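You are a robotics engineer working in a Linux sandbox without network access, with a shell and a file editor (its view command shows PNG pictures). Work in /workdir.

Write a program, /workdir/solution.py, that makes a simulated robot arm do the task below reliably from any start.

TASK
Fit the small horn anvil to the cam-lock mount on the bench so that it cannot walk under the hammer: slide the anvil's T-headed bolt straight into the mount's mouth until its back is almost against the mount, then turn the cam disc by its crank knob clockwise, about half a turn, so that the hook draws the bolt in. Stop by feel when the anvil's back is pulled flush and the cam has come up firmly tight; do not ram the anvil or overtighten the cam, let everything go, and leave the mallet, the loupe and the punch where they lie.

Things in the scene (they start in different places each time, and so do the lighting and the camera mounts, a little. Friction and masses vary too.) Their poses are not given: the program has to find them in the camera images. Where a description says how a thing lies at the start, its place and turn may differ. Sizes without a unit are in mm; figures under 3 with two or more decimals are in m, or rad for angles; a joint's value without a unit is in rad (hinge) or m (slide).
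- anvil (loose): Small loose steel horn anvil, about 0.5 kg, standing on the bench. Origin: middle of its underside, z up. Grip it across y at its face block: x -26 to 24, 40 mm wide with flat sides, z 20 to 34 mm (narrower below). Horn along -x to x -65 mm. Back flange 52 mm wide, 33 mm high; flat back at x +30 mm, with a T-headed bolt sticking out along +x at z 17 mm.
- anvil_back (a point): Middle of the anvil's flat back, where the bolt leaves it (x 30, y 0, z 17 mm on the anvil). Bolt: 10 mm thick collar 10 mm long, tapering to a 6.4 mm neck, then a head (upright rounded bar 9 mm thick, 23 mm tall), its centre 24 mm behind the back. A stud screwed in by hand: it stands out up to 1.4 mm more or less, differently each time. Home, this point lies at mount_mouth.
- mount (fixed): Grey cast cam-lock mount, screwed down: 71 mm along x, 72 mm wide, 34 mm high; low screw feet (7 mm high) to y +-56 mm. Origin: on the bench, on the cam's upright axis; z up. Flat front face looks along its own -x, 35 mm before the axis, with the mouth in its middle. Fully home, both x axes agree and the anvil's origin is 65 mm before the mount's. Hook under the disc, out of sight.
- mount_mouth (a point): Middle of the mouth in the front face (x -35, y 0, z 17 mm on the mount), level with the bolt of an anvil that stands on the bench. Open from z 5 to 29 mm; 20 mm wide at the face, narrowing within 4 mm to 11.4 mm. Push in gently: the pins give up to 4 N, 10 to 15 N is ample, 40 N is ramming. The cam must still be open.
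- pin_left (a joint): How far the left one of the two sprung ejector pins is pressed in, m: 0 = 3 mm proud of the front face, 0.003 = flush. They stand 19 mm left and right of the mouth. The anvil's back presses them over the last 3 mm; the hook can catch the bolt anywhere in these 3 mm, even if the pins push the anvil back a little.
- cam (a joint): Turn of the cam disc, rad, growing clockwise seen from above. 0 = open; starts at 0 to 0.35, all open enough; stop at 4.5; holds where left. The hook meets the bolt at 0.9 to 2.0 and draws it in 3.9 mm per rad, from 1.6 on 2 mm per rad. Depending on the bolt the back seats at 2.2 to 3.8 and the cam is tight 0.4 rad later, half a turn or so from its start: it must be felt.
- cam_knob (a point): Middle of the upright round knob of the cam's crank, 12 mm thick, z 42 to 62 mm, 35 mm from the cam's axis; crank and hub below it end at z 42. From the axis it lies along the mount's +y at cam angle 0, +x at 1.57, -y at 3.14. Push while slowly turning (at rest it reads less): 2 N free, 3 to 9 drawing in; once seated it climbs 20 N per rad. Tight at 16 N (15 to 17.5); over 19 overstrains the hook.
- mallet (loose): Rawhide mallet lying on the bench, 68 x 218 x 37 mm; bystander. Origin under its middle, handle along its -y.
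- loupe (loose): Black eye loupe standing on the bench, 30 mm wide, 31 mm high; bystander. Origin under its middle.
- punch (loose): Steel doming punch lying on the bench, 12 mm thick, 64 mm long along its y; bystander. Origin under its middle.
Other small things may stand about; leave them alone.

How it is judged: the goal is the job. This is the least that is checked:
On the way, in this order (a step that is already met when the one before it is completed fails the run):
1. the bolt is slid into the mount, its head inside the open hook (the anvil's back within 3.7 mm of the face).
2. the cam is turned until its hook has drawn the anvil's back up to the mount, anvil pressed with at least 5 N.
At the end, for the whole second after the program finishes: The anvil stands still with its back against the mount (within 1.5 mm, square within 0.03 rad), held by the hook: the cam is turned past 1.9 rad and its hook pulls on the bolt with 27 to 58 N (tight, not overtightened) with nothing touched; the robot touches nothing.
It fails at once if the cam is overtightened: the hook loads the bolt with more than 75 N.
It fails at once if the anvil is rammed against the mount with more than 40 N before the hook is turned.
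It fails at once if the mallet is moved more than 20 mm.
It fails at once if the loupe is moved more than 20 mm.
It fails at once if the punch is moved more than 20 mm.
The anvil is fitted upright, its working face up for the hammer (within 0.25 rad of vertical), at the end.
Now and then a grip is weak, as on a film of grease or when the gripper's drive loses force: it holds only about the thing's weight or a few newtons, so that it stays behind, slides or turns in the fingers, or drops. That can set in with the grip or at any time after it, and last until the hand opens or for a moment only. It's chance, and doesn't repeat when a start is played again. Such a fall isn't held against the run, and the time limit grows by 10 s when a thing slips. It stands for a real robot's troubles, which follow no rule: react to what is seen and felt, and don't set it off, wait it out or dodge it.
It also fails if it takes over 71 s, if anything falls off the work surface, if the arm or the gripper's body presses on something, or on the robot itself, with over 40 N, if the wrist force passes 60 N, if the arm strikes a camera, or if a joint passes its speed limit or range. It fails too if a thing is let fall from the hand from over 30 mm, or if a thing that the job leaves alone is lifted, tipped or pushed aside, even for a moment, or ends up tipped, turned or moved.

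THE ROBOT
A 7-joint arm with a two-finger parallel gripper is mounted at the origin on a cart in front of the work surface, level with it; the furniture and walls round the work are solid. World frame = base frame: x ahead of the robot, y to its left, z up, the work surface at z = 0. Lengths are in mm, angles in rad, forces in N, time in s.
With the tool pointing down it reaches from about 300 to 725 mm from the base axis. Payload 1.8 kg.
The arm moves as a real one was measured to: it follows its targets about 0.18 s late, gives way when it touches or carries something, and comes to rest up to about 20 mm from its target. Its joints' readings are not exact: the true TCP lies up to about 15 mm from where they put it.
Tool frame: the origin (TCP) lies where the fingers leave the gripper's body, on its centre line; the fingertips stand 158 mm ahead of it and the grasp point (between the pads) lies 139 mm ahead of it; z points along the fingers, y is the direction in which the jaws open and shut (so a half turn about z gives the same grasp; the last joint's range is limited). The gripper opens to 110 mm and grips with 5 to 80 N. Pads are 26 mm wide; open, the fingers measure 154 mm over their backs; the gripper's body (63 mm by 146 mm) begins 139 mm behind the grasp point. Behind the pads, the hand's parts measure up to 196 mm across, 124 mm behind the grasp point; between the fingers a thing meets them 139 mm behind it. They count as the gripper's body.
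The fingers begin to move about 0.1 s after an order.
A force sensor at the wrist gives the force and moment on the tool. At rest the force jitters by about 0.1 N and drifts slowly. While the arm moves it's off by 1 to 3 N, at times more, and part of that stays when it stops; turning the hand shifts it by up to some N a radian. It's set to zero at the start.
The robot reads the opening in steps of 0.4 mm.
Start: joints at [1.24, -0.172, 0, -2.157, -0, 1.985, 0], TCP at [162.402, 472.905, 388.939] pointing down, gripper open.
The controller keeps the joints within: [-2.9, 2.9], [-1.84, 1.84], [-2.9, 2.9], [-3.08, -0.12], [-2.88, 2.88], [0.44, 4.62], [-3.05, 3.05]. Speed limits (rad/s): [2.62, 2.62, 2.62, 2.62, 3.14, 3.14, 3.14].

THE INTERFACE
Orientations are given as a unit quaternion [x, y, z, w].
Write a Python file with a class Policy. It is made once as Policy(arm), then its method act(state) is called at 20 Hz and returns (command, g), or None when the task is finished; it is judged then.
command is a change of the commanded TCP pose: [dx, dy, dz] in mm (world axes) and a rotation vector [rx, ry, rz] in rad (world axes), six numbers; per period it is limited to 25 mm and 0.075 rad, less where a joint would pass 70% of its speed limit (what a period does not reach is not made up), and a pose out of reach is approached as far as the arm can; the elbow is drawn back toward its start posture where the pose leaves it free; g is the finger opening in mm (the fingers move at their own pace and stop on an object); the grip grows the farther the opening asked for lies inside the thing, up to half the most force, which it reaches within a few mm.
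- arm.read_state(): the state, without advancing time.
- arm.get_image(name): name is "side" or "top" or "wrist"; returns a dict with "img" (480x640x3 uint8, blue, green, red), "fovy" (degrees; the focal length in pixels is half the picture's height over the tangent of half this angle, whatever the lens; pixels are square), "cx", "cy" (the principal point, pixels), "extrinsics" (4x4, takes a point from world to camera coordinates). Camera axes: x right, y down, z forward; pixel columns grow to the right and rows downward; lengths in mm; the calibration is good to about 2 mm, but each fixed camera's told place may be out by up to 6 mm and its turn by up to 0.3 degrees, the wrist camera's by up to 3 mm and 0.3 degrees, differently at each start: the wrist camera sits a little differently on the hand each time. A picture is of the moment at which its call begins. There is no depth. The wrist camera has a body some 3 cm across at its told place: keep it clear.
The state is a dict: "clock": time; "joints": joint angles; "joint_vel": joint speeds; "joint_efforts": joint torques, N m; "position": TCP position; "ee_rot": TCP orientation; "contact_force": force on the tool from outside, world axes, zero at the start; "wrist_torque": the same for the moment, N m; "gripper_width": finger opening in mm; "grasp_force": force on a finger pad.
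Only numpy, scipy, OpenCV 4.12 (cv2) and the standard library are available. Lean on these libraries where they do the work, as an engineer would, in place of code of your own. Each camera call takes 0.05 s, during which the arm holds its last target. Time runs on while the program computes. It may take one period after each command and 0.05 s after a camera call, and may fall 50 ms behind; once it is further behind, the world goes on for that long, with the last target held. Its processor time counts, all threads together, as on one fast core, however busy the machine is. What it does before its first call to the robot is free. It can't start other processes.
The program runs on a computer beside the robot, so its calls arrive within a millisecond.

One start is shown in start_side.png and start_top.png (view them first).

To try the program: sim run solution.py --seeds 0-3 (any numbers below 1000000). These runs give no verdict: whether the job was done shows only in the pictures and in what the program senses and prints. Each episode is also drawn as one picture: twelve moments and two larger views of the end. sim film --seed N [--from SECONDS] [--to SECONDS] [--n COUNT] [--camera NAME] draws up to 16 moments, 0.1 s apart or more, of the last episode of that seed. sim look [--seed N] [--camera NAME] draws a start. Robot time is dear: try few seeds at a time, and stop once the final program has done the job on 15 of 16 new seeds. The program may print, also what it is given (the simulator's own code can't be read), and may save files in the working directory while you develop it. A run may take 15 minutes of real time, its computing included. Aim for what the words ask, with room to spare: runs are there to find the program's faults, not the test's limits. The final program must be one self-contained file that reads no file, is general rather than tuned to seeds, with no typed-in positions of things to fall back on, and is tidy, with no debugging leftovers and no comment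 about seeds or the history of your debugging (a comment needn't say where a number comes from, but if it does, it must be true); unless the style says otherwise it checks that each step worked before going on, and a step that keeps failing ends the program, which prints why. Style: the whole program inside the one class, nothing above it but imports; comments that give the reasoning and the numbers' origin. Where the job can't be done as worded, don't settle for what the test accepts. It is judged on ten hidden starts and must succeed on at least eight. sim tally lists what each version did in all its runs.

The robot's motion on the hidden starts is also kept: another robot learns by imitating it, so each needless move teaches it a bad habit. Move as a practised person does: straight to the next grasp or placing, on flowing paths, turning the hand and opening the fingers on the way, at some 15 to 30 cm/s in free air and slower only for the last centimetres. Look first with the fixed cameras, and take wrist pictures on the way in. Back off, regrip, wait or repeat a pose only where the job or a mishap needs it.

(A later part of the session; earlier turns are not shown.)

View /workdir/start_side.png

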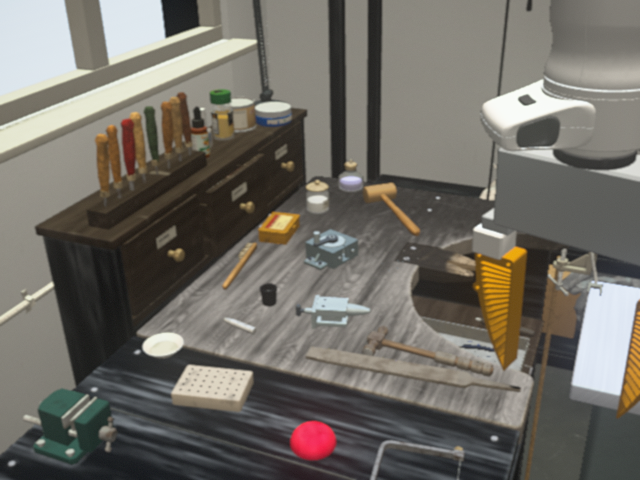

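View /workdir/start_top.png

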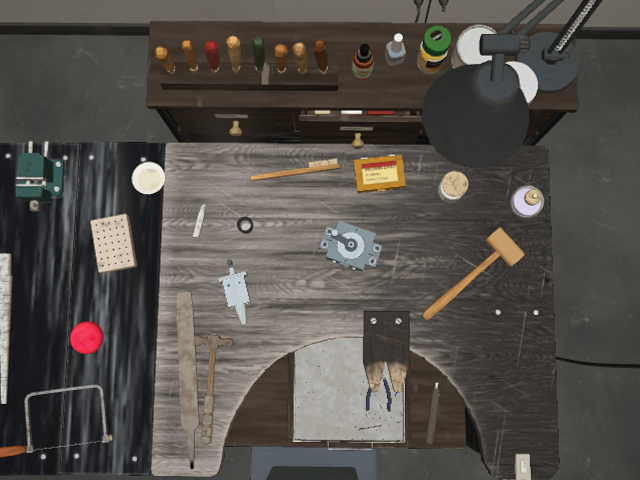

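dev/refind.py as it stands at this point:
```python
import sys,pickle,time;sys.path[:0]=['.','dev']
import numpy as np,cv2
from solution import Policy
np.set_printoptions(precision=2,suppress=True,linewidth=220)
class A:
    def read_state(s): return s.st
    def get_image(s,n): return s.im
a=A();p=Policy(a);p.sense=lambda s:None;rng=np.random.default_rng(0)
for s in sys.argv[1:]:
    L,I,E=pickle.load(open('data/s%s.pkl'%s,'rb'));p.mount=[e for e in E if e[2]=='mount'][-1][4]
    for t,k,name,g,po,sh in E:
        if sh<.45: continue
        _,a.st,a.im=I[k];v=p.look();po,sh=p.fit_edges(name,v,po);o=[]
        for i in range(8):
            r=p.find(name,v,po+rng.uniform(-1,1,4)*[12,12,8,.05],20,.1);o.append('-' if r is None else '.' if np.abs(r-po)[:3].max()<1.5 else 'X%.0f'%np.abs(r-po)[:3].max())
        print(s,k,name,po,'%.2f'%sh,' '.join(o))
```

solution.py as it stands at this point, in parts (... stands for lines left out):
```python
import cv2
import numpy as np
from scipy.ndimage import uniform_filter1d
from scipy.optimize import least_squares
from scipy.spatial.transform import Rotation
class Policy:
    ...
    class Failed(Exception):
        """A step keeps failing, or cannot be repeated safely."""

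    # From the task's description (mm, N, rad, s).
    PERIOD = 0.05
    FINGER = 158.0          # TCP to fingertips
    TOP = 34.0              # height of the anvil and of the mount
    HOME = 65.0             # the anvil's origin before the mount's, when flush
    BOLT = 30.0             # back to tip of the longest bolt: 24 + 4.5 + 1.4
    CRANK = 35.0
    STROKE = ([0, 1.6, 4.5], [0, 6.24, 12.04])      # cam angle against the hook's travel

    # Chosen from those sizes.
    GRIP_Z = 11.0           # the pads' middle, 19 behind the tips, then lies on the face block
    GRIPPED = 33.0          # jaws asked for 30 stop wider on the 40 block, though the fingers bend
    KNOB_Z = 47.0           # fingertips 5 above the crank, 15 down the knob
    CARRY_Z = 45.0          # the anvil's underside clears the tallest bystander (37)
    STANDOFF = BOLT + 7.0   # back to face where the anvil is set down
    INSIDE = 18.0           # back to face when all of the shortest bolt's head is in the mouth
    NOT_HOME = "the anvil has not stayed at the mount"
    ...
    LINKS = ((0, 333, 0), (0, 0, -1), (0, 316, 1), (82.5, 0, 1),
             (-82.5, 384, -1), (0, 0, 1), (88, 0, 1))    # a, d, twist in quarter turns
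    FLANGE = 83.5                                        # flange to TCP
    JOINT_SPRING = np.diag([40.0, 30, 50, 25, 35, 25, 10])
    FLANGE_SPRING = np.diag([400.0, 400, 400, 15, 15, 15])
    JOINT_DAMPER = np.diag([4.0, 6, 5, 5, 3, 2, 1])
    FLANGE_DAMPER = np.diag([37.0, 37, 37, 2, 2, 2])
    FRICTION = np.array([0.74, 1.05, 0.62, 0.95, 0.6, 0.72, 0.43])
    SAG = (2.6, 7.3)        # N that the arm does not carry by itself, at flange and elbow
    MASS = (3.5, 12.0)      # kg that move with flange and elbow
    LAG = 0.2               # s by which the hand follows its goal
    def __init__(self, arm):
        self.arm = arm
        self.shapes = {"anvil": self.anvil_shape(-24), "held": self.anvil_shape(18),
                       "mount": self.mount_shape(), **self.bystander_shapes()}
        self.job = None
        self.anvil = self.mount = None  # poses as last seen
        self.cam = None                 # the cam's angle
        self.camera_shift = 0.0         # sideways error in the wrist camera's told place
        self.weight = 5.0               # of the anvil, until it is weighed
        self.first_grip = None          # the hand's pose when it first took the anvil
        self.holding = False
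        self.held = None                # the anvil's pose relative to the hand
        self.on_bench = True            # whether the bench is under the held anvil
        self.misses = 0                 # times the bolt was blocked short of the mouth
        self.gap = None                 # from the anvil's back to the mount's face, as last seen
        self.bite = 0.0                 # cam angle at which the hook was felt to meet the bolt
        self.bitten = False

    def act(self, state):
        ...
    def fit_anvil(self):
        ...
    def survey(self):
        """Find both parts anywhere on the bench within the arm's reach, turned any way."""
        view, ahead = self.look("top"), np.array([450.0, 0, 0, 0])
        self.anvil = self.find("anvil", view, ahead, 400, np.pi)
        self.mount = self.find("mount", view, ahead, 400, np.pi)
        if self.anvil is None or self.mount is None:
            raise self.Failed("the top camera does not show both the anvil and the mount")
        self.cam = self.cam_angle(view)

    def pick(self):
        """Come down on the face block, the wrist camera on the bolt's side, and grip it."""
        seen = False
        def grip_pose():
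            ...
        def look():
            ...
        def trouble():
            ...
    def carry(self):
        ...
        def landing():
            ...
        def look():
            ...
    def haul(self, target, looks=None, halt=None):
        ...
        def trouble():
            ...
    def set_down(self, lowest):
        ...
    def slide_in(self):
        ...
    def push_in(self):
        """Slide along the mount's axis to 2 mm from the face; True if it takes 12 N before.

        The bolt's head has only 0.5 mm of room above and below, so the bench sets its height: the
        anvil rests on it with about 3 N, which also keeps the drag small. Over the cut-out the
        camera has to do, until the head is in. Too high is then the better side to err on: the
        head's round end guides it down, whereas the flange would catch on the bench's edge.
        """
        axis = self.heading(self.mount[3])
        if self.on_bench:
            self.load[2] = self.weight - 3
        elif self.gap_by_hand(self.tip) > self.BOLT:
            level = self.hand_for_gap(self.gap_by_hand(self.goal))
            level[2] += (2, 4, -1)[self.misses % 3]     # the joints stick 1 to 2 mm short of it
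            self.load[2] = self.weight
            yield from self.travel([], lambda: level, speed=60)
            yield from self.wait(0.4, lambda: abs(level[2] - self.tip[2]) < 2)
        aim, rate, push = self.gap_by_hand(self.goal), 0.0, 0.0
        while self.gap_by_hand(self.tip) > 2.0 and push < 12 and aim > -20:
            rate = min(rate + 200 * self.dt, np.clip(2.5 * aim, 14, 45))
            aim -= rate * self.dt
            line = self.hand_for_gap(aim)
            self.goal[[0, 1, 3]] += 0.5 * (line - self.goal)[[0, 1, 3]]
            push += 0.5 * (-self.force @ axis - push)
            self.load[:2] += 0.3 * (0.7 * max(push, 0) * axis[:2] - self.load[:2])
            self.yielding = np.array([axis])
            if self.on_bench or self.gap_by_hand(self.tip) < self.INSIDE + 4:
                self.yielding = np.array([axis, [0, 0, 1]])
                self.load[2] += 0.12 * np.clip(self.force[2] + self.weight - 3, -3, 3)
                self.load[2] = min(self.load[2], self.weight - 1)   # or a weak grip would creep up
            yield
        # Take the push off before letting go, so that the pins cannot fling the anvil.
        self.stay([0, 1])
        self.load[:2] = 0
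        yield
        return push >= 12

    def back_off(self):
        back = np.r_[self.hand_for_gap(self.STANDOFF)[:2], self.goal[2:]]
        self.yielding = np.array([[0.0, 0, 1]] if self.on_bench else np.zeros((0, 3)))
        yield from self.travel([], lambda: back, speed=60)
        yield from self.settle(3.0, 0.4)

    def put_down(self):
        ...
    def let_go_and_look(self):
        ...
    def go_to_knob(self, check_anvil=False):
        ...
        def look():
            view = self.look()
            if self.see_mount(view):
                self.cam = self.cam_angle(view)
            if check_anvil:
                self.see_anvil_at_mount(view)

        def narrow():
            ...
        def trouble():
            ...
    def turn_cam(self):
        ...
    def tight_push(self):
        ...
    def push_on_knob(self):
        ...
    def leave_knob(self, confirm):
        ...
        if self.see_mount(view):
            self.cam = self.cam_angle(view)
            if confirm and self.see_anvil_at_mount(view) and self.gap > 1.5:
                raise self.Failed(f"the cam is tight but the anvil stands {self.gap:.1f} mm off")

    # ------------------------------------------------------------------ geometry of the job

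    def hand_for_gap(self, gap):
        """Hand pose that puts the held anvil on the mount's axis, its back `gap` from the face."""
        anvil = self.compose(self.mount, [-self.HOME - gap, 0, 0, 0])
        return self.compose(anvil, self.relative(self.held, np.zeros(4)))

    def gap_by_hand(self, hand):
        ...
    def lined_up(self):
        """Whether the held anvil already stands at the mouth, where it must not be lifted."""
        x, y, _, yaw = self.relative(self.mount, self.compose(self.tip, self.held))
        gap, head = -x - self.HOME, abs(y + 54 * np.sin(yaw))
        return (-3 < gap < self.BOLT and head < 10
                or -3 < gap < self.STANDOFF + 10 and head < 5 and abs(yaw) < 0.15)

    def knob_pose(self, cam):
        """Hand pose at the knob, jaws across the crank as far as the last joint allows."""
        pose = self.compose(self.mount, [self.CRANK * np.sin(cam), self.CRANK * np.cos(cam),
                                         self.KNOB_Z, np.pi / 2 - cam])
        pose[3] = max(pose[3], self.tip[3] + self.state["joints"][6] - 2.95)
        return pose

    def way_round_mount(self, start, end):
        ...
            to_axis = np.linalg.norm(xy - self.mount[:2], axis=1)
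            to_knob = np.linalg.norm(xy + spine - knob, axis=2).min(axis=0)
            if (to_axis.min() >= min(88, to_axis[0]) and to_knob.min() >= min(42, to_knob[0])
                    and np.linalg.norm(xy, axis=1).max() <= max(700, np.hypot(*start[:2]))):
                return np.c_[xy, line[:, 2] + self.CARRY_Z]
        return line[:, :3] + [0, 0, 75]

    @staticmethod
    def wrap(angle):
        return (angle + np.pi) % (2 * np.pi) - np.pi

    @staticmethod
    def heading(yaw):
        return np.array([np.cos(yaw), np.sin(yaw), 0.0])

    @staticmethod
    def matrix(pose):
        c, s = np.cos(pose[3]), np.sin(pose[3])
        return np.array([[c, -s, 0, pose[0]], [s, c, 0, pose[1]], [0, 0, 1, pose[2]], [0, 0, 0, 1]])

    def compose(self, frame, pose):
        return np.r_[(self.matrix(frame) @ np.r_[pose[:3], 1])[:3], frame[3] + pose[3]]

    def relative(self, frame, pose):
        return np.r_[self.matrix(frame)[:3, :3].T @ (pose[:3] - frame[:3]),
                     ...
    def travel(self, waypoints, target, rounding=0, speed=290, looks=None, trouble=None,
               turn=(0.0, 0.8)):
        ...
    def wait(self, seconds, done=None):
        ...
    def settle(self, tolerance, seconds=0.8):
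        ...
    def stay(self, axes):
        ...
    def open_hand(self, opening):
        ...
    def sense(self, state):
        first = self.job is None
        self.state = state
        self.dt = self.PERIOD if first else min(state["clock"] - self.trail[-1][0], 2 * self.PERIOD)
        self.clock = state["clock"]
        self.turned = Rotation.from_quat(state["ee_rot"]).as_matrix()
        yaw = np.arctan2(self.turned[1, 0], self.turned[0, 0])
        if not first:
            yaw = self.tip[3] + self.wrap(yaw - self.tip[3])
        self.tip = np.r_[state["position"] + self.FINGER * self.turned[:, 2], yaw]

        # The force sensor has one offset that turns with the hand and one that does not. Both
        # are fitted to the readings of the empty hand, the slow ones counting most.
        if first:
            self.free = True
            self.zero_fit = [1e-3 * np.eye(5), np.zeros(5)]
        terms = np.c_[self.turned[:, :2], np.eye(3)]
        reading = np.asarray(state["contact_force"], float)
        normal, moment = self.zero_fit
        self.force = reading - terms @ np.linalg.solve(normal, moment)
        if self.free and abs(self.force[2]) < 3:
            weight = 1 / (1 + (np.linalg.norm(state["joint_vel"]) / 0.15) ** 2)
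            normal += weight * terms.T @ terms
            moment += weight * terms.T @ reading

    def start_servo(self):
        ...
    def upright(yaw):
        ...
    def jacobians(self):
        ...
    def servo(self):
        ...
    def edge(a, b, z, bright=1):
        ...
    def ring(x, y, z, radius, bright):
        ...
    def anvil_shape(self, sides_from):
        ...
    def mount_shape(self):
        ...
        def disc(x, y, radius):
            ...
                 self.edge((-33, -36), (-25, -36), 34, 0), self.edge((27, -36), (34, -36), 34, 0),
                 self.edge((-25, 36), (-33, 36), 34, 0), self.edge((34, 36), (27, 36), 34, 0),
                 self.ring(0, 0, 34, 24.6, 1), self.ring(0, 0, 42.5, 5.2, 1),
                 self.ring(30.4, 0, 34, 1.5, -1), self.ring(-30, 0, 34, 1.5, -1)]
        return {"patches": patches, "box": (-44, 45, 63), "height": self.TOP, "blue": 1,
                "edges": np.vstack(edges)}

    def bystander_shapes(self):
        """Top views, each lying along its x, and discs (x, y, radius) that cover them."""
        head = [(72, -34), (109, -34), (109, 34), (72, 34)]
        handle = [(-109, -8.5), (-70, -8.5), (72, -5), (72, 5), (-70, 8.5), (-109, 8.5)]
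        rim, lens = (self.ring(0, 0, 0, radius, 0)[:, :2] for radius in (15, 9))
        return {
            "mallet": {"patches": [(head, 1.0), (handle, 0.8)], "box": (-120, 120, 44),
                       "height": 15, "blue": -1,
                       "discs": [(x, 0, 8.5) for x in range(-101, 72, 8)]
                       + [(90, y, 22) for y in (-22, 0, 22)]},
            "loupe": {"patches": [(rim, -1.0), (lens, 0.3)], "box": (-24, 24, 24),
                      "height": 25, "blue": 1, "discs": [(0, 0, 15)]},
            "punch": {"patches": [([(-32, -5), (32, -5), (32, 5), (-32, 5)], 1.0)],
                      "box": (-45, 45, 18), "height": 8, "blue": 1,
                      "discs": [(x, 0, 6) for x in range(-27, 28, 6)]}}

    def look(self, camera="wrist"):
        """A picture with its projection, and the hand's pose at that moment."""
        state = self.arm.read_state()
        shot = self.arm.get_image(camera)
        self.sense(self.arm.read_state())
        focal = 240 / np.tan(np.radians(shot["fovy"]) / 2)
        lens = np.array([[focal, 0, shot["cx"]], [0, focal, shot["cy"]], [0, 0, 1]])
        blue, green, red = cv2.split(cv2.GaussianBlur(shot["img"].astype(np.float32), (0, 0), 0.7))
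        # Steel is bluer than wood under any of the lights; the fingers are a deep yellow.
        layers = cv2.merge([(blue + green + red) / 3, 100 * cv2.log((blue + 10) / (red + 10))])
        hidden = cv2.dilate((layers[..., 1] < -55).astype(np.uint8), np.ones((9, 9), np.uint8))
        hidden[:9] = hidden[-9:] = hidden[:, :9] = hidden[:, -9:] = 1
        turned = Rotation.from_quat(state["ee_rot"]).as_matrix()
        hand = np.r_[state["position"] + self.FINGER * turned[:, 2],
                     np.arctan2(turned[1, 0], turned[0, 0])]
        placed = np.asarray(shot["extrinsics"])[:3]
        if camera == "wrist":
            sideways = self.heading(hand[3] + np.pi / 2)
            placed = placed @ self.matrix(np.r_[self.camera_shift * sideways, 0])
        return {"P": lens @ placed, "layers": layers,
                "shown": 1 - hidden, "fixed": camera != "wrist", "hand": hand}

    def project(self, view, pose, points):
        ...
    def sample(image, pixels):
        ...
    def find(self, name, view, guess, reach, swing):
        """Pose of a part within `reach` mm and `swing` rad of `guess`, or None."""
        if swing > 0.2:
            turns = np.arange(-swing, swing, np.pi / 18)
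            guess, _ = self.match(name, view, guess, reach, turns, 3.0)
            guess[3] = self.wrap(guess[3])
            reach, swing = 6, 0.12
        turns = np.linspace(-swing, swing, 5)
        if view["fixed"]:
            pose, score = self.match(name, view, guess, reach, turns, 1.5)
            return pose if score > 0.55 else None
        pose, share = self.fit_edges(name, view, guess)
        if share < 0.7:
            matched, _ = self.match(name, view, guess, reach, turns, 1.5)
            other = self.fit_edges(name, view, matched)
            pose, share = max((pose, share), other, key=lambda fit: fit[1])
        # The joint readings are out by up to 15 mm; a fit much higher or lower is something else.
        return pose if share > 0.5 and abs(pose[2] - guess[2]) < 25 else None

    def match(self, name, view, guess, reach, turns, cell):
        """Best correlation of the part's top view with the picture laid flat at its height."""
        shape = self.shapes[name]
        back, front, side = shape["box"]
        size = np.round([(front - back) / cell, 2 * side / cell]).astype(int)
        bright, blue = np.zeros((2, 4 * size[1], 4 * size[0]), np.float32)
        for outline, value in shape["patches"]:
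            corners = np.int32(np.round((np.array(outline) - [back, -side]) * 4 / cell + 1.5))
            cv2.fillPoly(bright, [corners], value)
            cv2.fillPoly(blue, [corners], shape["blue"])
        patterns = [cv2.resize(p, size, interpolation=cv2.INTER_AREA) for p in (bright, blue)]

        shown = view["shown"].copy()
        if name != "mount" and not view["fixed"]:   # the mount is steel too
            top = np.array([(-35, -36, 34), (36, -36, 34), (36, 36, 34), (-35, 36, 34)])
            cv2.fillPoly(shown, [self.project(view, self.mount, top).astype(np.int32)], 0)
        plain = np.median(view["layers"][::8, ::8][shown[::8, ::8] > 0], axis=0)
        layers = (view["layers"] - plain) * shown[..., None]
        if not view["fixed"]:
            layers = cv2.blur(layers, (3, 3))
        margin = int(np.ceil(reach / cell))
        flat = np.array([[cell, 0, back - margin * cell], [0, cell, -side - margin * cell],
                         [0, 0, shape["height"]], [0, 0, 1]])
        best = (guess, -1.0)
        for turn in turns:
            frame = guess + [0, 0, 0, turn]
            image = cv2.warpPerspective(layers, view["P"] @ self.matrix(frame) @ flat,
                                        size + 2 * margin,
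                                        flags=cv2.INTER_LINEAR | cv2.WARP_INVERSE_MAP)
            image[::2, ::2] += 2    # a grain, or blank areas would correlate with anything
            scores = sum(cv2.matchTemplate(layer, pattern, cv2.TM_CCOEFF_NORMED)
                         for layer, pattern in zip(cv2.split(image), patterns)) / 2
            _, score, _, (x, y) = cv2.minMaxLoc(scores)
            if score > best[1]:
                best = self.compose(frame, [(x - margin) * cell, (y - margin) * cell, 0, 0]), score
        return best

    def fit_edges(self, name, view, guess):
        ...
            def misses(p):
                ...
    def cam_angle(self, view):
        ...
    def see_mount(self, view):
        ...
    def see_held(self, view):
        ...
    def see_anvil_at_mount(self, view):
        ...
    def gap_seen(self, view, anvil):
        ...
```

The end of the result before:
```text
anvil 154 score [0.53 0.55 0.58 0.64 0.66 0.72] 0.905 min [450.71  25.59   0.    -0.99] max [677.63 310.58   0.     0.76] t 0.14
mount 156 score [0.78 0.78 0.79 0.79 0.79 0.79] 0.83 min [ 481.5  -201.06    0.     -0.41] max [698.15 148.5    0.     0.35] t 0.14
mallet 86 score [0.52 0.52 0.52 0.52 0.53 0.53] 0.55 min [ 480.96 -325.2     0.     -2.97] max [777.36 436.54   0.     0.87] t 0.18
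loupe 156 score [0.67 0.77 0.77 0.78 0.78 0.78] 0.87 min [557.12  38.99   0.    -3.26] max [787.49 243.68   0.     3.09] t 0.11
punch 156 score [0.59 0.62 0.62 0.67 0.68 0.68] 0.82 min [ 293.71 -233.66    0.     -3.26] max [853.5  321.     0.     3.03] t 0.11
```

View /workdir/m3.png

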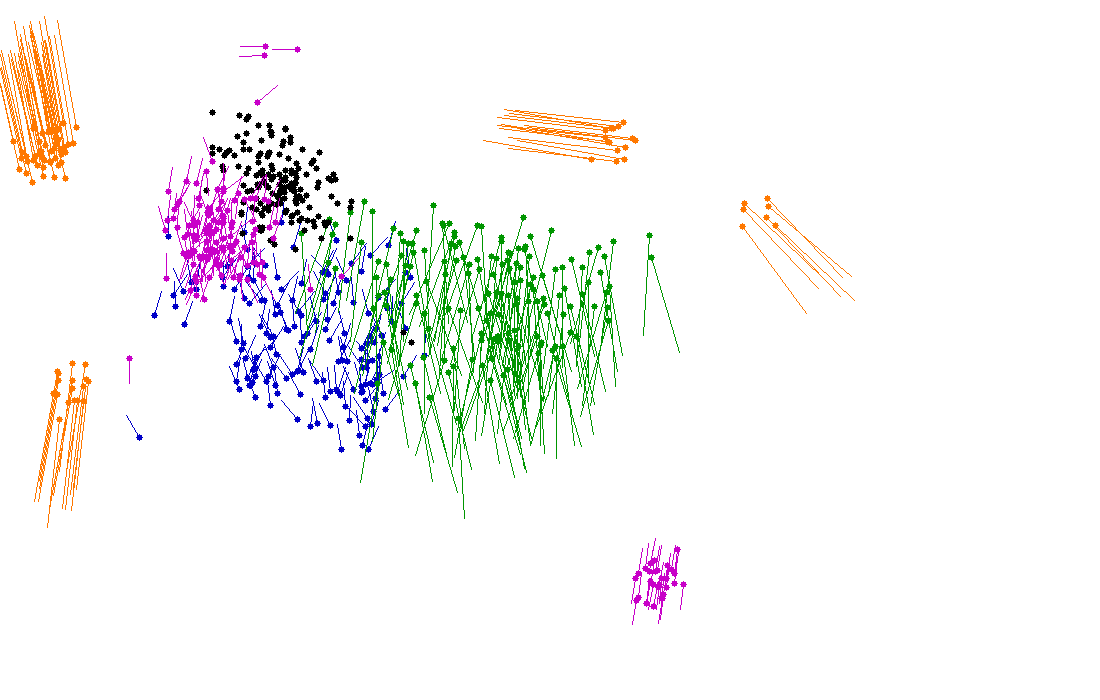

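```bash
cd /workdir && python3 - <<'P'
import pickle,numpy as np,cv2
R=pickle.load(open('data/bys.pkl','rb'))
bad=sorted(R,key=lambda s:R[s]['anvil'][1])[:6];print([(s,R[s]['anvil']) for s in bad])
print([(s,R[s]['loupe'][:2]) for s in R if R[s]['loupe'][0][0]<600])
fp=[s for s in R if R[s]['punch'][0][0]<560 or R[s]['punch'][0][0]>780];print([(s,R[s]['punch'][1]) for s in fp])
ss=bad+fp[:3]
cv2.imwrite('m3.png',np.vstack([np.hstack([cv2.resize(cv2.imread('tops/%d.png'%s)[110:390,60:420],None,fx=1.7,fy=1.7) for s in ss[i:i+3]]) for i in(0,3,6)]))
P
```

View /workdir/m3.png

```text
[(233, (None, 0.53, 0.13034391403198242)), (229, (None, 0.55, 0.14397764205932617)), (316, (array([ 6.04476742e+02,  2.76376276e+02,  0.00000000e+00, -5.83598776e-01]), 0.58, 0.14330840110778809)), (235, (array([ 5.84804915e+02,  2.95824340e+02,  0.00000000e+00, -2.89065850e-01]), 0.64, 0.12527012825012207)), (294, (array([5.93910054e+02, 2.74497301e+02, 0.00000000e+00, 6.00000000e-02]), 0.66, 0.14000415802001953)), (6, (array([ 6.63000000e+02,  2.82000000e+02,  0.00000000e+00, -3.55271368e-15]), 0.72, 0.1367204189300537))]
[(5, (array([557.12495877,  38.99029634,   0.        ,  -2.9125268 ]), 0.87)), (270, (array([ 5.67049981e+02,  4.67365150e+01,  0.00000000e+00, -4.03598776e-01]), 0.86))]
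[(2, 0.72), (4, 0.74), (8, 0.59), (17, 0.62), (19, 0.71), (25, 0.74), (29, 0.71), (33, 0.73), (35, 0.7), (203, 0.7), (208, 0.71), (210, 0.69), (225, 0.73), (226, 0.68), (229, 0.74), (232, 0.75), (235, 0.68), (241, 0.68), (244, 0.7), (259, 0.68), (268, 0.73), (273, 0.69), (276, 0.74), (279, 0.8), (288, 0.71), (292, 0.62), (297, 0.7), (298, 0.68), (302, 0.75), (307, 0.76), (308, 0.67), (309, 0.72), (310, 0.79)]
```

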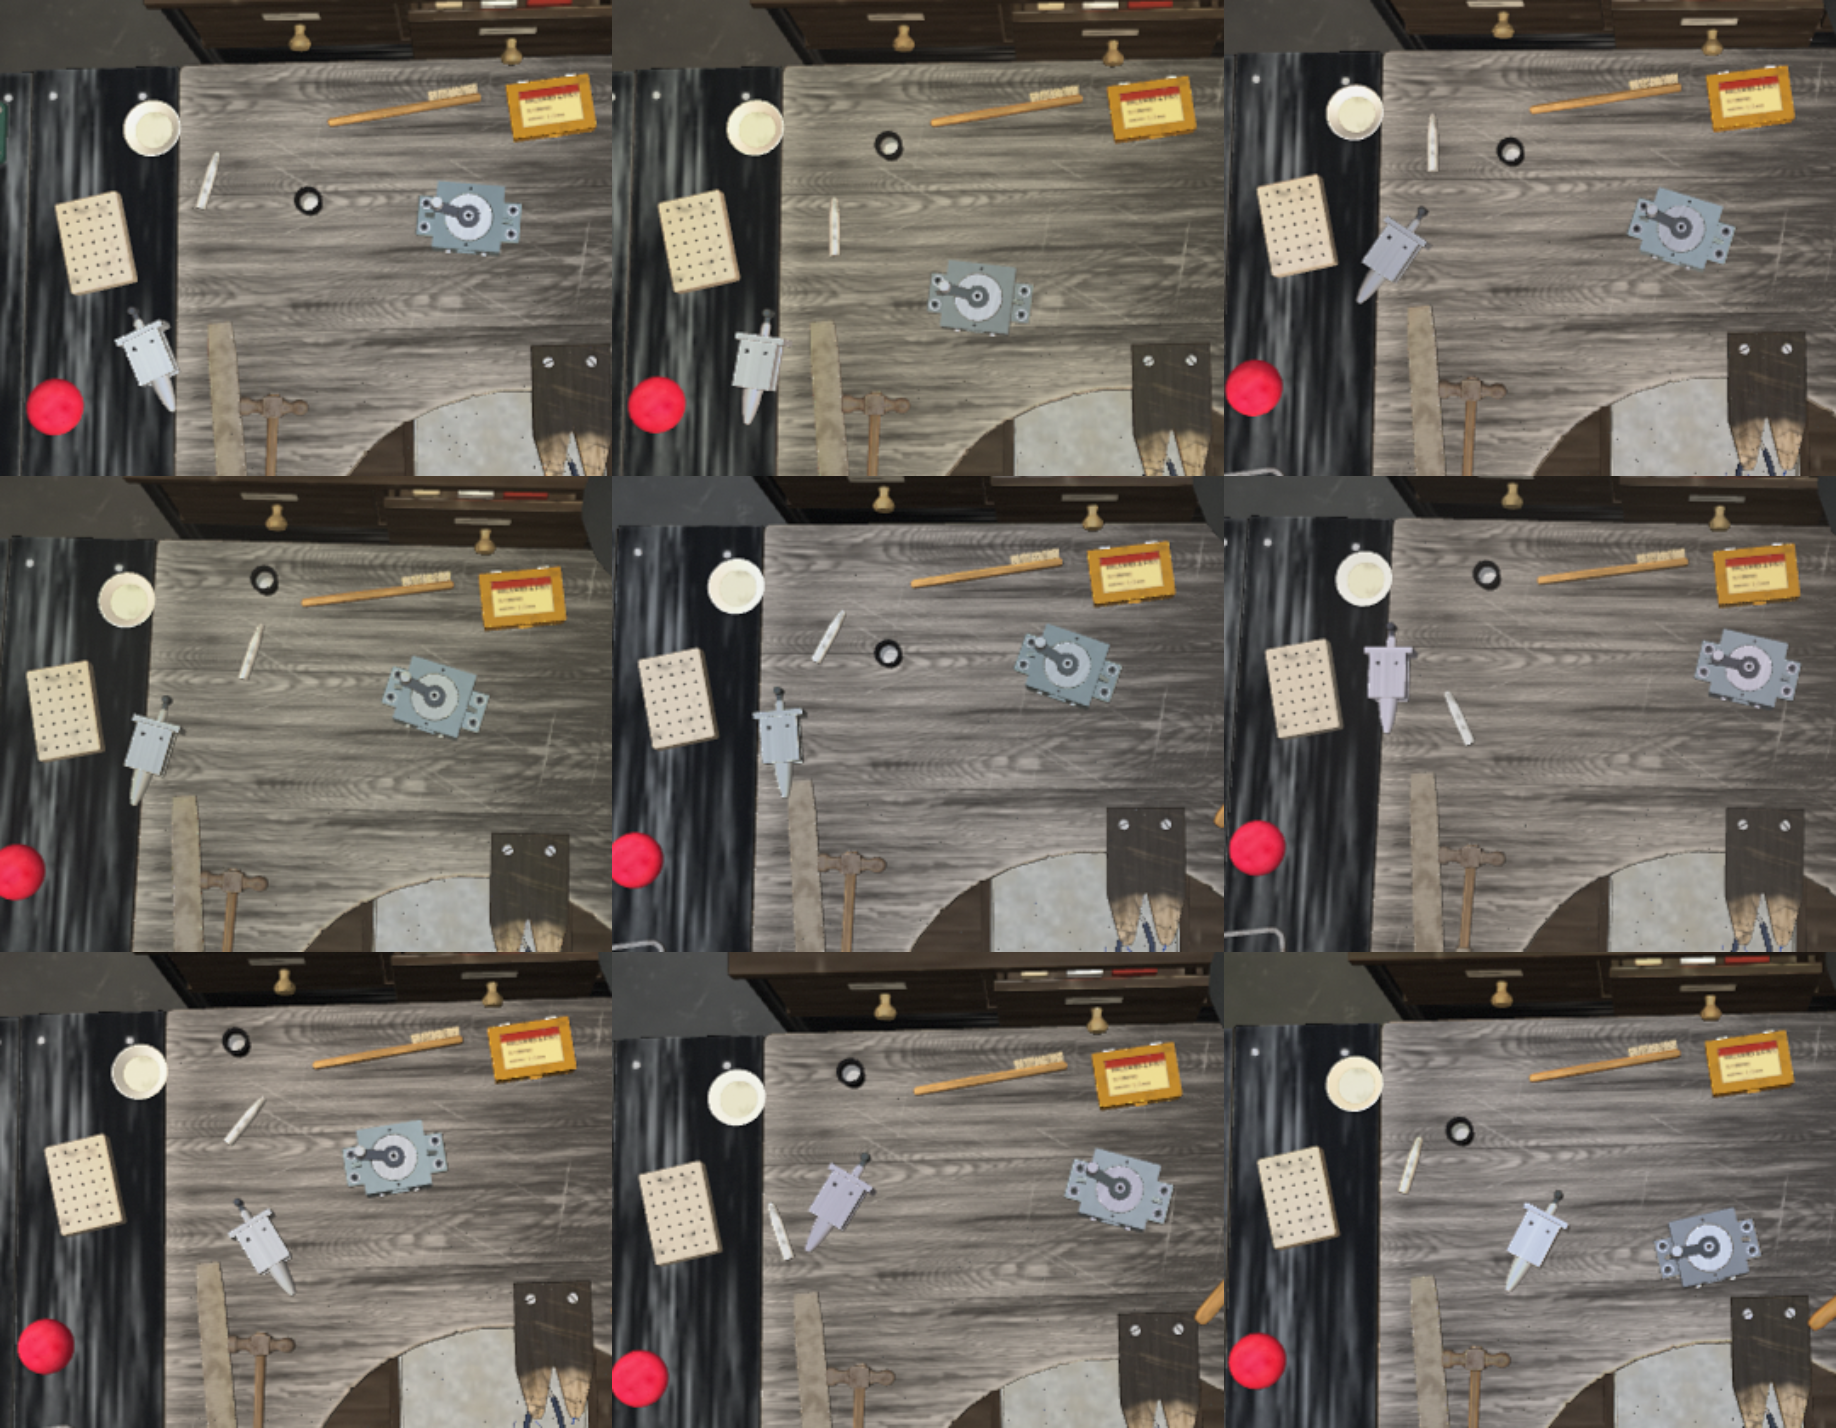

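```bash
cd /workdir && cat > dev/feat.py <<'P'
import sys,pickle,glob,time;sys.path[:0]=['.','dev']
import numpy as np,cv2
from multiprocessing import Pool
cv2.setNumThreads(1)
from solution import Policy
np.set_printoptions(precision=2,suppress=True,linewidth=200)
st0,d0=pickle.load(open(sorted(glob.glob('data/p0_*'))[0],'rb'))
class Arm:
    def read_state(s): return s.st
    def get_image(s,n): return s.im
a=Arm();p=Policy(a);p.sense=lambda s:None
R=pickle.load(open('data/bys.pkl','rb'));T=np.arange(-np.pi,np.pi,np.pi/18);A0=np.array([450.,0,0,0])
def job(s):
    a.st=st0;a.im=dict(d0['top'],img=cv2.imread(f'tops/{s}.png'));v=p.look('top');v['shown'][9:-9,9:-9]=1
    B,G,Rd=cv2.split(cv2.GaussianBlur(a.im['img'].astype(np.float32),(0,0),.7));o=[];L0=v['layers'].copy();sh=v['shown'].copy()
    for k in (None,1,2,3,5):
        v['layers']=L0.copy()
        if k: v['layers'][...,1]=B+k*(B-Rd)
        for n in('anvil','mount','mallet'):
            v['shown']=sh.copy();q,sc=p.match(n,v,A0,400,T,3.)
            c=p.project(v,q,np.array([[0,0,20.]]))[0];cv2.circle(v['shown'],tuple(c.astype(int)),45,0,-1)
            q2,sc2=p.match(n,v,A0,400,T,3.);o.append([*q,sc,sc2])
    return np.reshape(o,(5,3,6))
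with Pool(6) as P: X=np.array(P.map(job,list(R)))
pickle.dump(X,open('data/feat.pkl','wb'))
for i,k in enumerate((None,1,2,3,5)):
    for j,n in enumerate(('anvil','mount','mallet')):
        x=X[:,i,j];ref=np.median(X[:,:,j,:2],axis=1)
        print(k,n,'score',np.sort(x[:,4])[:5],'false max',x[:,5].max().round(2),'margin',np.sort(x[:,4]-x[:,5])[:5],'off',(np.linalg.norm(x[:,:2]-ref,axis=1)>8).sum())
P
nproc; time python3 dev/feat.py
```

```text
4
None anvil score [0.53 0.55 0.57 0.6  0.61] false max 0.63 margin [-0.08 -0.04  0.    0.06  0.07] off 2
None mount score [0.77 0.77 0.78 0.78 0.78] false max 0.5 margin [0.29 0.32 0.33 0.34 0.34] off 0
None mallet score [0.7  0.72 0.72 0.72 0.74] false max 0.63 margin [0.14 0.14 0.16 0.17 0.18] off 0
1 anvil score [0.71 0.71 0.74 0.75 0.76] false max 0.72 margin [0.01 0.02 0.06 0.06 0.07] off 1
1 mount score [0.7  0.72 0.72 0.73 0.73] false max 0.61 margin [0.09 0.1  0.12 0.13 0.13] off 0
1 mallet score [0.68 0.68 0.68 0.7  0.7 ] false max 0.62 margin [0.16 0.18 0.18 0.18 0.18] off 0
2 anvil score [0.73 0.74 0.76 0.77 0.78] false max 0.72 margin [0.06 0.07 0.09 0.09 0.09] off 0
2 mount score [0.75 0.75 0.75 0.75 0.75] false max 0.58 margin [0.17 0.18 0.18 0.18 0.19] off 0
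2 mallet score [0.7  0.71 0.72 0.73 0.73] false max 0.63 margin [0.17 0.17 0.18 0.19 0.19] off 0
3 anvil score [0.74 0.75 0.77 0.77 0.79] false max 0.71 margin [0.09 0.1  0.1  0.12 0.12] off 0
3 mount score [0.75 0.76 0.76 0.77 0.77] false max 0.53 margin [0.26 0.26 0.28 0.28 0.29] off 0
3 mallet score [0.7  0.72 0.73 0.73 0.74] false max 0.63 margin [0.13 0.17 0.18 0.19 0.19] off 0
5 anvil score [0.74 0.75 0.76 0.78 0.79] false max 0.67 margin [0.13 0.15 0.16 0.17 0.18] off 0
5 mount score [0.76 0.77 0.77 0.78 0.78] false max 0.48 margin [0.31 0.31 0.31 0.32 0.32] off 0
5 mallet score [0.7  0.72 0.73 0.74 0.74] false max 0.63 margin [0.11 0.16 0.18 0.18 0.18] off 0

real	2m56.954s
user	11m26.892s
sys	0m1.134s
```

```bash
cd /workdir && cat > dev/clear.py <<'P'
import sys,pickle;sys.path[:0]=['.','dev']
import numpy as np
from solution import Policy
np.set_printoptions(precision=0,suppress=True,linewidth=200)
p=Policy(None);X=pickle.load(open('data/feat.pkl','rb'))[:,4];R=pickle.load(open('data/bys.pkl','rb'));S=list(R)
def clr(fr,q,n,boxes):
    D=np.array(p.shapes[n]['discs'],float);c=np.array([p.relative(fr,p.compose(q,[*d[:2],0,0]))[:2] for d in D])
    return min((np.linalg.norm(np.maximum(np.maximum([x0,-w]-c,c-[x1,w]),0),axis=1)-D[:,2]).min() for x0,x1,w in boxes)
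o={}
for s,x in zip(S,X):
    an,mo=x[0,:4],R[s]['mount'][0];B={'mallet':x[2,:4],'loupe':R[s]['loupe'][0],'punch':R[s]['punch'][0]}
    if s in(5,270): del B['loupe']
    for n,q in B.items():
        if q is None: continue
        land=p.compose(mo,[-102,0,0,0])
        o.setdefault(n+' land body',[]).append((clr(land,q,n,[(-28,60,22),(-10,10,28)]),s))
        o.setdefault(n+' land horn',[]).append((clr(land,q,n,[(-65,-26,9)]),s))
        o.setdefault(n+' pick fingers',[]).append((clr(an,q,n,[(-10,10,40)]),s))
for k,v in o.items(): print(k,['%d:%.0f'%(s,c) for c,s in sorted(v)[:8]])
P
python3 dev/clear.py
```

```text
mallet land body ['259:-8', '317:-8', '226:-4', '212:7', '246:13', '261:18', '284:19', '240:28']
mallet land horn ['317:-8', '307:-2', '212:20', '240:20', '226:23', '261:24', '265:28', '259:35']
mallet pick fingers ['227:178', '319:191', '20:191', '310:192', '247:196', '259:209', '219:211', '309:213']
loupe land body ['266:79', '209:84', '217:95', '30:95', '12:102', '281:104', '318:105', '206:109']
loupe land horn ['209:132', '266:145', '281:154', '283:156', '217:171', '30:174', '305:174', '294:176']
loupe pick fingers ['267:10', '283:23', '297:28', '273:42', '207:42', '25:44', '225:45', '232:57']
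punch land body ['266:56', '12:80', '245:90', '281:99', '9:111', '24:112', '318:112', '252:116']
punch land horn ['266:79', '226:99', '8:114', '25:116', '281:122', '259:132', '241:132', '24:137']
punch pick fingers ['271:12', '27:12', '6:15', '266:17', '23:23', '301:27', '21:31', '282:32']
```

```bash
cd /workdir && python3 - <<'P'
import sys,pickle,glob;sys.path[:0]=['.','dev']
import numpy as np,cv2
from solution import Policy
st0,d0=pickle.load(open(sorted(glob.glob('data/p0_*'))[0],'rb'))
class Arm:
    def read_state(s): return s.st
    def get_image(s,n): return s.im
a=Arm();p=Policy(a);p.sense=lambda s:None;R=pickle.load(open('data/bys.pkl','rb'));out=[]
for s in (259,317,226,307,212,'103'):
    if s=='103': _,a.st,a.im=pickle.load(open('data/s103.pkl','rb'))[1][0];v=p.look('top');mo=p.find('mount',v,np.array([450.,0,0,0]),400,np.pi)
    else: a.st=st0;a.im=dict(d0['top'],img=cv2.imread(f'tops/{s}.png'));v=p.look('top');mo=R[s]['mount'][0]
    flat=np.array([[0,-.5,60],[-.5,0,110],[0,0,12],[0,0,1]])
    im=cv2.warpPerspective(a.im['img'],v['P']@p.matrix(mo)@flat,(600,520),flags=cv2.INTER_CUBIC|cv2.WARP_INVERSE_MAP)
    for off,c in((-102,(0,0,255)),(-65,(0,255,0))):
        for o,_ in p.shapes['anvil']['patches'][:3]: cv2.polylines(im,[np.int32([((110-y)*2,(60-x-off)*2) for x,y in o])],True,c)
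    cv2.putText(im,str(s),(10,30),0,1,(255,255,0),2);out.append(im)
cv2.imwrite('m3.png',np.vstack([np.hstack(out[:3]),np.hstack(out[3:])]))
# side view of the anvil
im=cv2.imread('start_side.png');print(im.shape)
P
```

View /workdir/m3.png

```text
(480, 640, 3)
```

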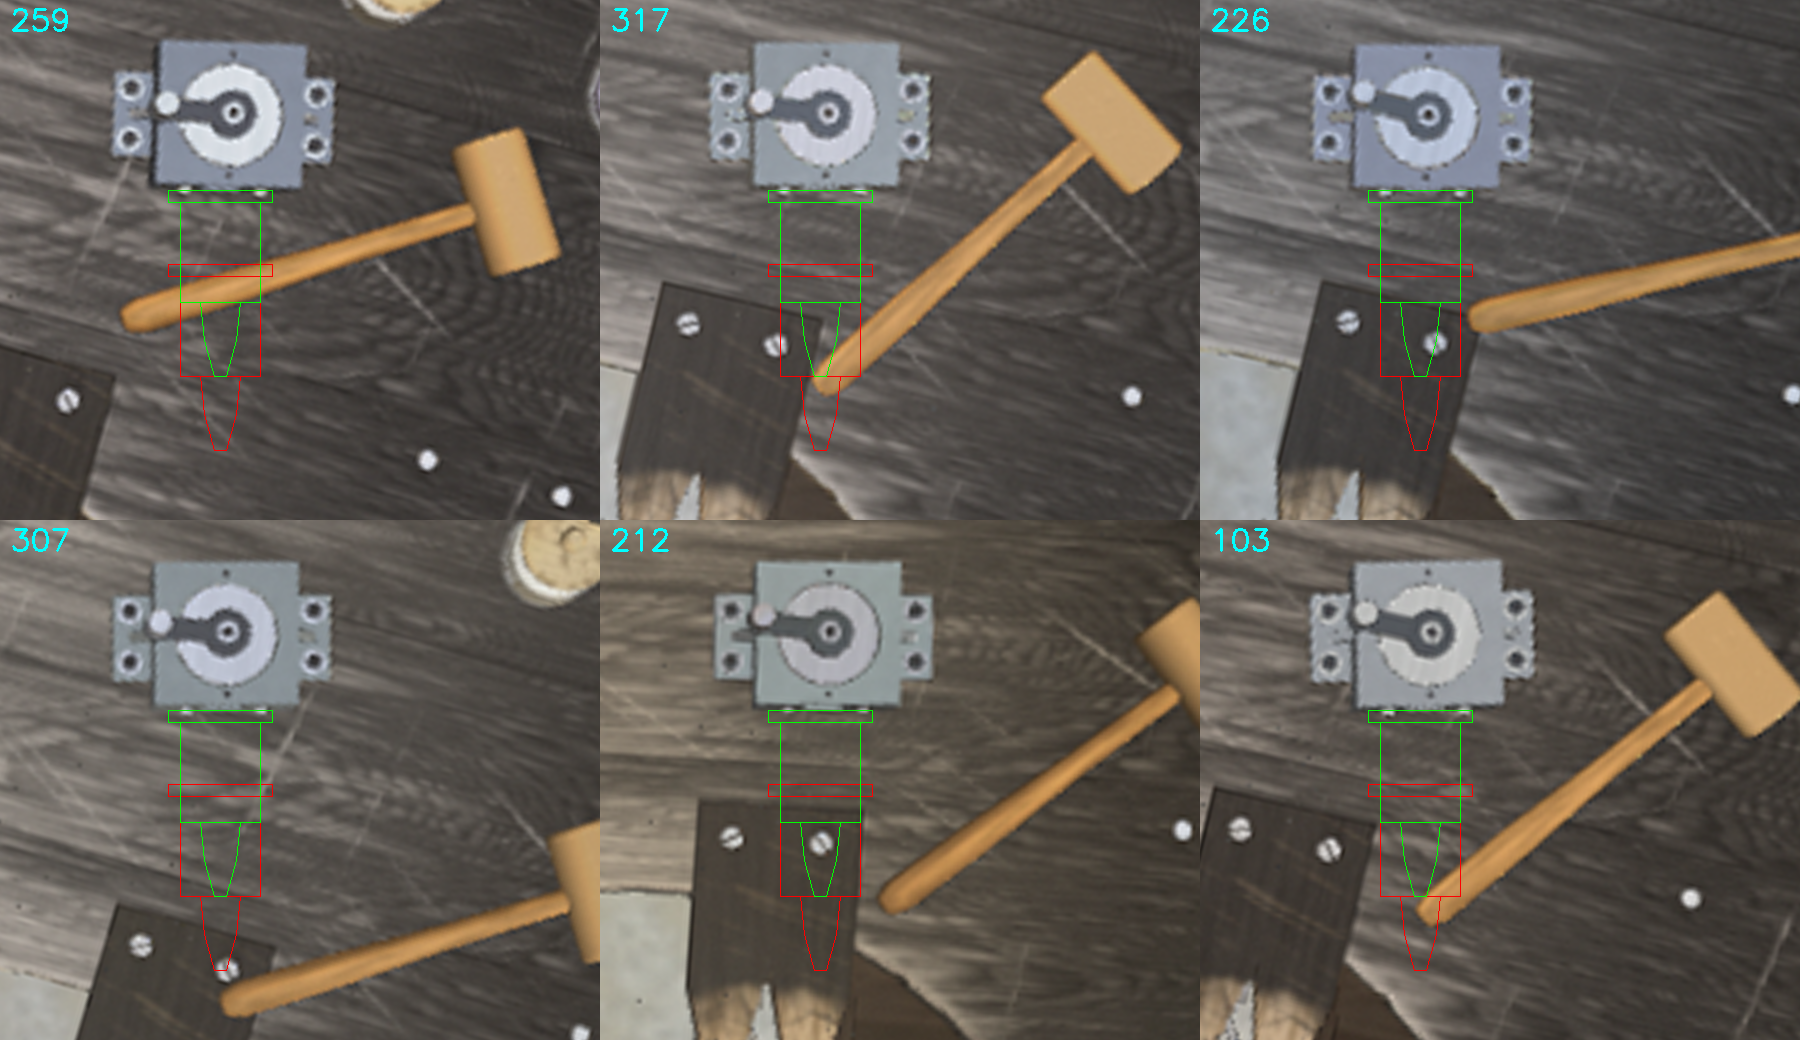

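```bash
cd /workdir && python3 - <<'P'
s=open('solution.py').read()
def rep(a,b):
    global s
    assert s.count(a)==1,(s.count(a),a)
    s=s.replace(a,b)
def block(a,b,new):
    global s
    i=s.index(a);j=s.index(b,i);s=s[:i]+new+s[j:]
rep('**self.bystander_shapes()}','"mallet": self.mallet_shape()}')
block('    def bystander_shapes(self):','    def look(self','''    @staticmethod
    def mallet_shape():
        """Tan head and handle, here along x. Only the top camera looks for it, so no edges."""
        head = [(72, -34), (109, -34), (109, 34), (72, 34)]
        handle = [(-109, -8.5), (-70, -8.5), (72, -5), (72, 5), (-70, 8.5), (-109, 8.5)]
        return {"patches": [(head, 1.0), (handle, 0.8)], "box": (-120, 120, 44), "height": 12,
                "blue": -1}

''')
rep('''    BOLT = 30.0 ''','''    HEAD = 54.0             # the anvil's origin to the middle of the bolt's head
    BOLT = 30.0 ''')
rep('''        self.first_grip = None   ''','''        self.slant = 0.0                # turn of the anvil about the bolt's head when set down
        self.first_grip = None   ''')
rep('''        """Find both parts anywhere on the bench within the arm's reach, turned any way."""
        view, ahead = self.look("top"), np.array([450.0, 0, 0, 0])
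        self.anvil = self.find("anvil", view, ahead, 400, np.pi)
        self.mount = self.find("mount", view, ahead, 400, np.pi)
''','''        """Find the parts anywhere on the bench within the arm's reach, turned any way."""
        view, ahead = self.look("top"), np.array([450.0, 0, 0, 0])
        self.anvil, self.mount, mallet = (self.find(name, view, ahead, 400, np.pi)
                                          for name in ("anvil", "mount", "mallet"))
''')
rep('''        self.cam = self.cam_angle(view)

    def pick''','''        self.cam = self.cam_angle(view)
        if mallet is not None:
            self.slant = self.slant_past(mallet)

    def pick''')
block('    def hand_for_gap(self','    def knob_pose(','''    def anvil_for_gap(self, gap, slant):
        """The anvil's pose on the way in, the bolt's head on the mount's axis.

        The thin neck leaves room for 0.5 rad of slant until the gap is 14; the collar, which
        reaches the narrow part of the mouth at a gap of 6, leaves none.
        """
        turn = slant * np.clip((gap - 6) / 16, 0, 1)
        head = self.compose(self.mount, [self.HEAD - self.HOME - gap, 0, 0, turn])
        return self.compose(head, [-self.HEAD, 0, 0, 0])

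    def hand_for_gap(self, gap):
        anvil = self.anvil_for_gap(gap, self.slant)
        return self.compose(anvil, self.relative(self.held, np.zeros(4)))

    def head_by_hand(self, hand):
        """Pose of the held anvil's bolt head, relative to the mount."""
        anvil = self.compose(hand, self.held)
        return self.relative(self.mount, self.compose(anvil, [self.HEAD, 0, 0, 0]))

    def gap_by_hand(self, hand):
        return self.HEAD - self.HOME - self.head_by_hand(hand)[0]

    def lined_up(self):
        """Whether the held anvil already stands at the mouth, where it must not be lifted."""
        gap, (_, side, _, yaw) = self.gap_by_hand(self.tip), self.head_by_hand(self.tip)
        return (-3 < gap < self.BOLT and abs(side) < 10
                or -3 < gap < self.STANDOFF + 10 and abs(side) < 5 and abs(yaw - self.slant) < 0.15)

    def slant_past(self, mallet):
        """The least slant that keeps anvil and fingertips clear of the mallet on the way in.

        The mallet is long enough to reach in front of the mouth; mostly no slant is needed.
        """
        half = [(30, 26), (9, 27), (0, 27), (-9, 27), (-26, 20), (-26, 10), (-42, 6)]
        outline = np.array([(x, side * y, 0, 1) for x, y in half for side in (1, -1)]).T

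        def room(gap, slant):
            anvil = self.relative(mallet, self.anvil_for_gap(gap, slant))
            x, y = (self.matrix(anvil) @ outline)[:2]
            handle = np.hypot(x - np.clip(x, -101, 72), y) - 8.5
            head = np.hypot(x - np.clip(x, 72, 109), y - np.clip(y, -34, 34))
            return min(handle.min(), head.min())

        # 10 mm covers the top camera's error and the arm's; 4 mm of overlap is beyond doubt.
        best, most = 0.0, -np.inf
        for slant in sorted(np.linspace(-0.5, 0.5, 11), key=abs):
            least = min(room(gap, slant) for gap in np.linspace(12, self.STANDOFF, 6))
            if least > most and most < 10:
                best, most = slant, least
        if min(most, room(0, 0)) < -4:
            raise self.Failed("the mallet lies where the anvil has to go and must not be moved")
        return best

''')
rep('''            rate = min(rate + 200 * self.dt, np.clip(2.5 * aim, 14, 45))
''','''            rate = min(rate + 200 * self.dt, np.clip(2.5 * aim, 14, 45 - 50 * abs(self.slant)))
''')
rep('''        back = np.r_[self.hand_for_gap(self.STANDOFF)[:2], self.goal[2:]]
''','''        back = self.hand_for_gap(self.STANDOFF)
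        back[2] = self.goal[2]
''')
# vision
block('''        # Steel is bluer than wood''','''        turned = Rotation.from_quat(state["ee_rot"]).as_matrix()
        hand =''','''        # Steel is bluer than wood under any of the lights; the fingers are a deep yellow. The side
        # table is bluish too, but dark, so `look` weighs colour and brightness together.
        bright = (blue + green + red) / 3
        layers = cv2.merge([bright, 100 * cv2.log((blue + 10) / (red + 10))])
        look = cv2.merge([bright, blue + 5 * (blue - red)])
        fingers = (layers[..., 1] < -55) & (camera == "wrist")
        hidden = cv2.dilate(fingers.astype(np.uint8), np.ones((9, 9), np.uint8))
        hidden[:9] = hidden[-9:] = hidden[:, :9] = hidden[:, -9:] = 1
''')
s=s.replace('so `look` weighs','so `tones` weighs').replace('        look = cv2.merge','        tones = cv2.merge')
rep('''        return {"P": lens @ placed, "layers": layers,
''','''        return {"P": lens @ placed, "layers": layers, "tones": tones,
''')
rep('''        plain = np.median(view["layers"][::8, ::8]''','''        plain = np.median(view["tones"][::8, ::8]''')
rep('''        layers = (view["layers"] - plain) * shown[..., None]''','''        layers = (view["tones"] - plain) * shown[..., None]''')
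rep('''            pose, score = self.match(name, view, guess, reach, turns, 1.5)
            return pose if score > 0.55 else None
''','''            pose, _ = self.match(name, view, guess, reach, turns, 1.5)
            pose, score = self.match(name, view, pose, 2, turns / 4, 1.0)
            return pose if score > 0.6 else None
''')
open('solution.py','w').write(s)
P
cat > dev/surv.py <<'P'
import sys,pickle,glob,time;sys.path[:0]=['.','dev']
import numpy as np,cv2
from multiprocessing import Pool
cv2.setNumThreads(1)
from solution import Policy
np.set_printoptions(precision=2,suppress=True,linewidth=200)
st0,d0=pickle.load(open(sorted(glob.glob('data/p0_*'))[0],'rb'))
class Arm:
    def read_state(s): return s.st
    def get_image(s,n): return s.im
a=Arm();p=Policy(a);p.sense=lambda s:None;om=p.match;sc=[]
def m(*x):
    r=om(*x);sc.append(r[1]);return r
p.match=m
def job(s):
    a.st=st0;a.im=dict(d0['top'],img=cv2.imread(f'tops/{s}.png'));sc.clear();p.slant=0;t=time.process_time();e=''
    try: p.survey()
    except Exception as x: e=str(x)
    return s,p.slant,sc[2::3],p.cam,time.process_time()-t,e
with Pool(4) as P: X=P.map(job,list(range(36))+list(range(200,320)))
print('min scores',np.min([x[2] for x in X],0),'cam',min(x[3] for x in X),max(x[3] for x in X),'t',np.mean([x[4] for x in X]))
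print([(x[0],round(x[1],1),x[5]) for x in X if x[1] or x[5]])
for s in('101','103'):
    _,a.st,a.im=pickle.load(open('data/s%s.pkl'%s,'rb'))[1][0];p.survey();print(s,p.slant,p.mount)
P
python3 dev/surv.py; python3 dev/refind.py 33 6 17 35full 100 102 27a | awk '{n=0;x=0;for(i=NF-7;i<=NF;i++){if($i=="-")n++;if($i~/X/)x++}; T+=8;N+=n;X+=x; if(n>1||x) print} END{print T,N,X}'
```

```text
min scores [0.77 0.77 0.86] cam 0.020000000000000906 0.3400000000000012 t 0.5221662735512821
[(226, np.float64(-0.4), ''), (259, 0, 'the mallet lies where the anvil has to go and must not be moved'), (317, np.float64(-0.5), '')]
101 -0.4 [ 599.66 -180.2     0.      0.33]
103 -0.5 [ 595.33 -173.98    0.      0.25]
33 5 mount [560.95 -30.64   6.35  -0.18] 0.48 - - . - - - - -
33 5 mount [560.93 -30.83   6.56  -0.18] 0.39 - - - - - - . -
33 7 held [495.01 -18.17   5.99  -0.18] 1.00 . X4 - - . . - -
33 8 anvil [494.71 -18.51   5.36  -0.18] 1.00 - . . - - - - -
6 7 mount [ 653.73 -132.1     9.65   -0.21] 0.74 . . . . . . . X3
17 7 anvil [ 469.57 -105.      6.48   -0.02] 1.00 - . . . . . X4 .
17 7 anvil [ 469.56 -104.97    6.43   -0.02] 1.00 . - . . - . . .
17 9 anvil [ 468.35 -111.73    7.78   -0.02] 0.89 - - - - . - . -
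17 10 anvil [ 466.95 -110.3     3.67   -0.02] 0.00 - - - - - - - -
17 11 anvil [ 470.01 -108.38    7.31   -0.01] 1.00 . . - . . - . -
17 12 anvil [ 469.86 -104.66    6.6    -0.01] 1.00 - . . . - . . .
17 12 anvil [ 469.82 -104.63    6.43   -0.01] 1.00 . . . - . - . -
17 13 anvil [ 469.85 -104.69    6.37   -0.01] 1.00 . . - . . X2 . .
17 13 anvil [ 469.84 -104.73    6.4    -0.01] 1.00 . . . . - . - .
17 17 anvil [ 469.17 -104.79    6.37   -0.01] 1.00 . . . . . . . X2
17 40 mount [ 534.   -106.96    8.27    0.07] 0.24 - - - - - - - -
17 40 anvil [ 471.77 -107.57   11.8     0.01] 0.17 - - - - - - - -
17 41 mount [ 534.24 -106.9     8.61    0.07] 0.27 - - - - - - - -
17 41 anvil [ 472.83 -107.78   13.57   -0.01] 0.23 - - - - - - - -
17 42 mount [ 534.32 -106.39    8.34    0.06] 0.14 - - - - - - - -
17 42 anvil [ 472.55 -107.75   12.73    0.03] 0.23 - - - - - - - -
17 42 anvil [ 472.55 -107.75   12.73    0.03] 0.23 - - - - - - - -
17 43 mount [ 534.55 -106.46    8.57    0.06] 0.13 - - - - - - - -
17 43 anvil [ 473.23 -104.43   13.81    0.01] 0.19 - - - - - - - -
17 43 anvil [ 473.23 -104.43   13.81    0.01] 0.19 - - - - - - - -
17 44 mount [ 535.09 -106.53    8.87    0.06] 0.15 - - - - - - - -
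17 44 anvil [ 474.01 -104.63   14.54   -0.01] 0.23 - - - - - - - -
17 44 anvil [ 474.01 -104.63   14.54   -0.01] 0.23 - - - - - - - -
17 45 mount [ 534.69 -105.41    4.98    0.05] 0.12 - - - - - - - -
17 45 anvil [ 474.06 -109.27   19.06    0.12] 0.23 - - - - - - - -
17 46 mount [ 531.1  -112.27   12.29   -0.01] 0.31 - - - - - - - -
17 46 anvil [ 463.72 -123.52   40.73   -0.09] 0.24 - - - - - - - -
100 1 anvil [654.35 223.12  21.43   0.29] 0.56 - - . . . . - .
100 5 mount [649.54  17.46   9.5   -0.34] 0.83 - . . X2 . . X2 .
1576 193 7
```

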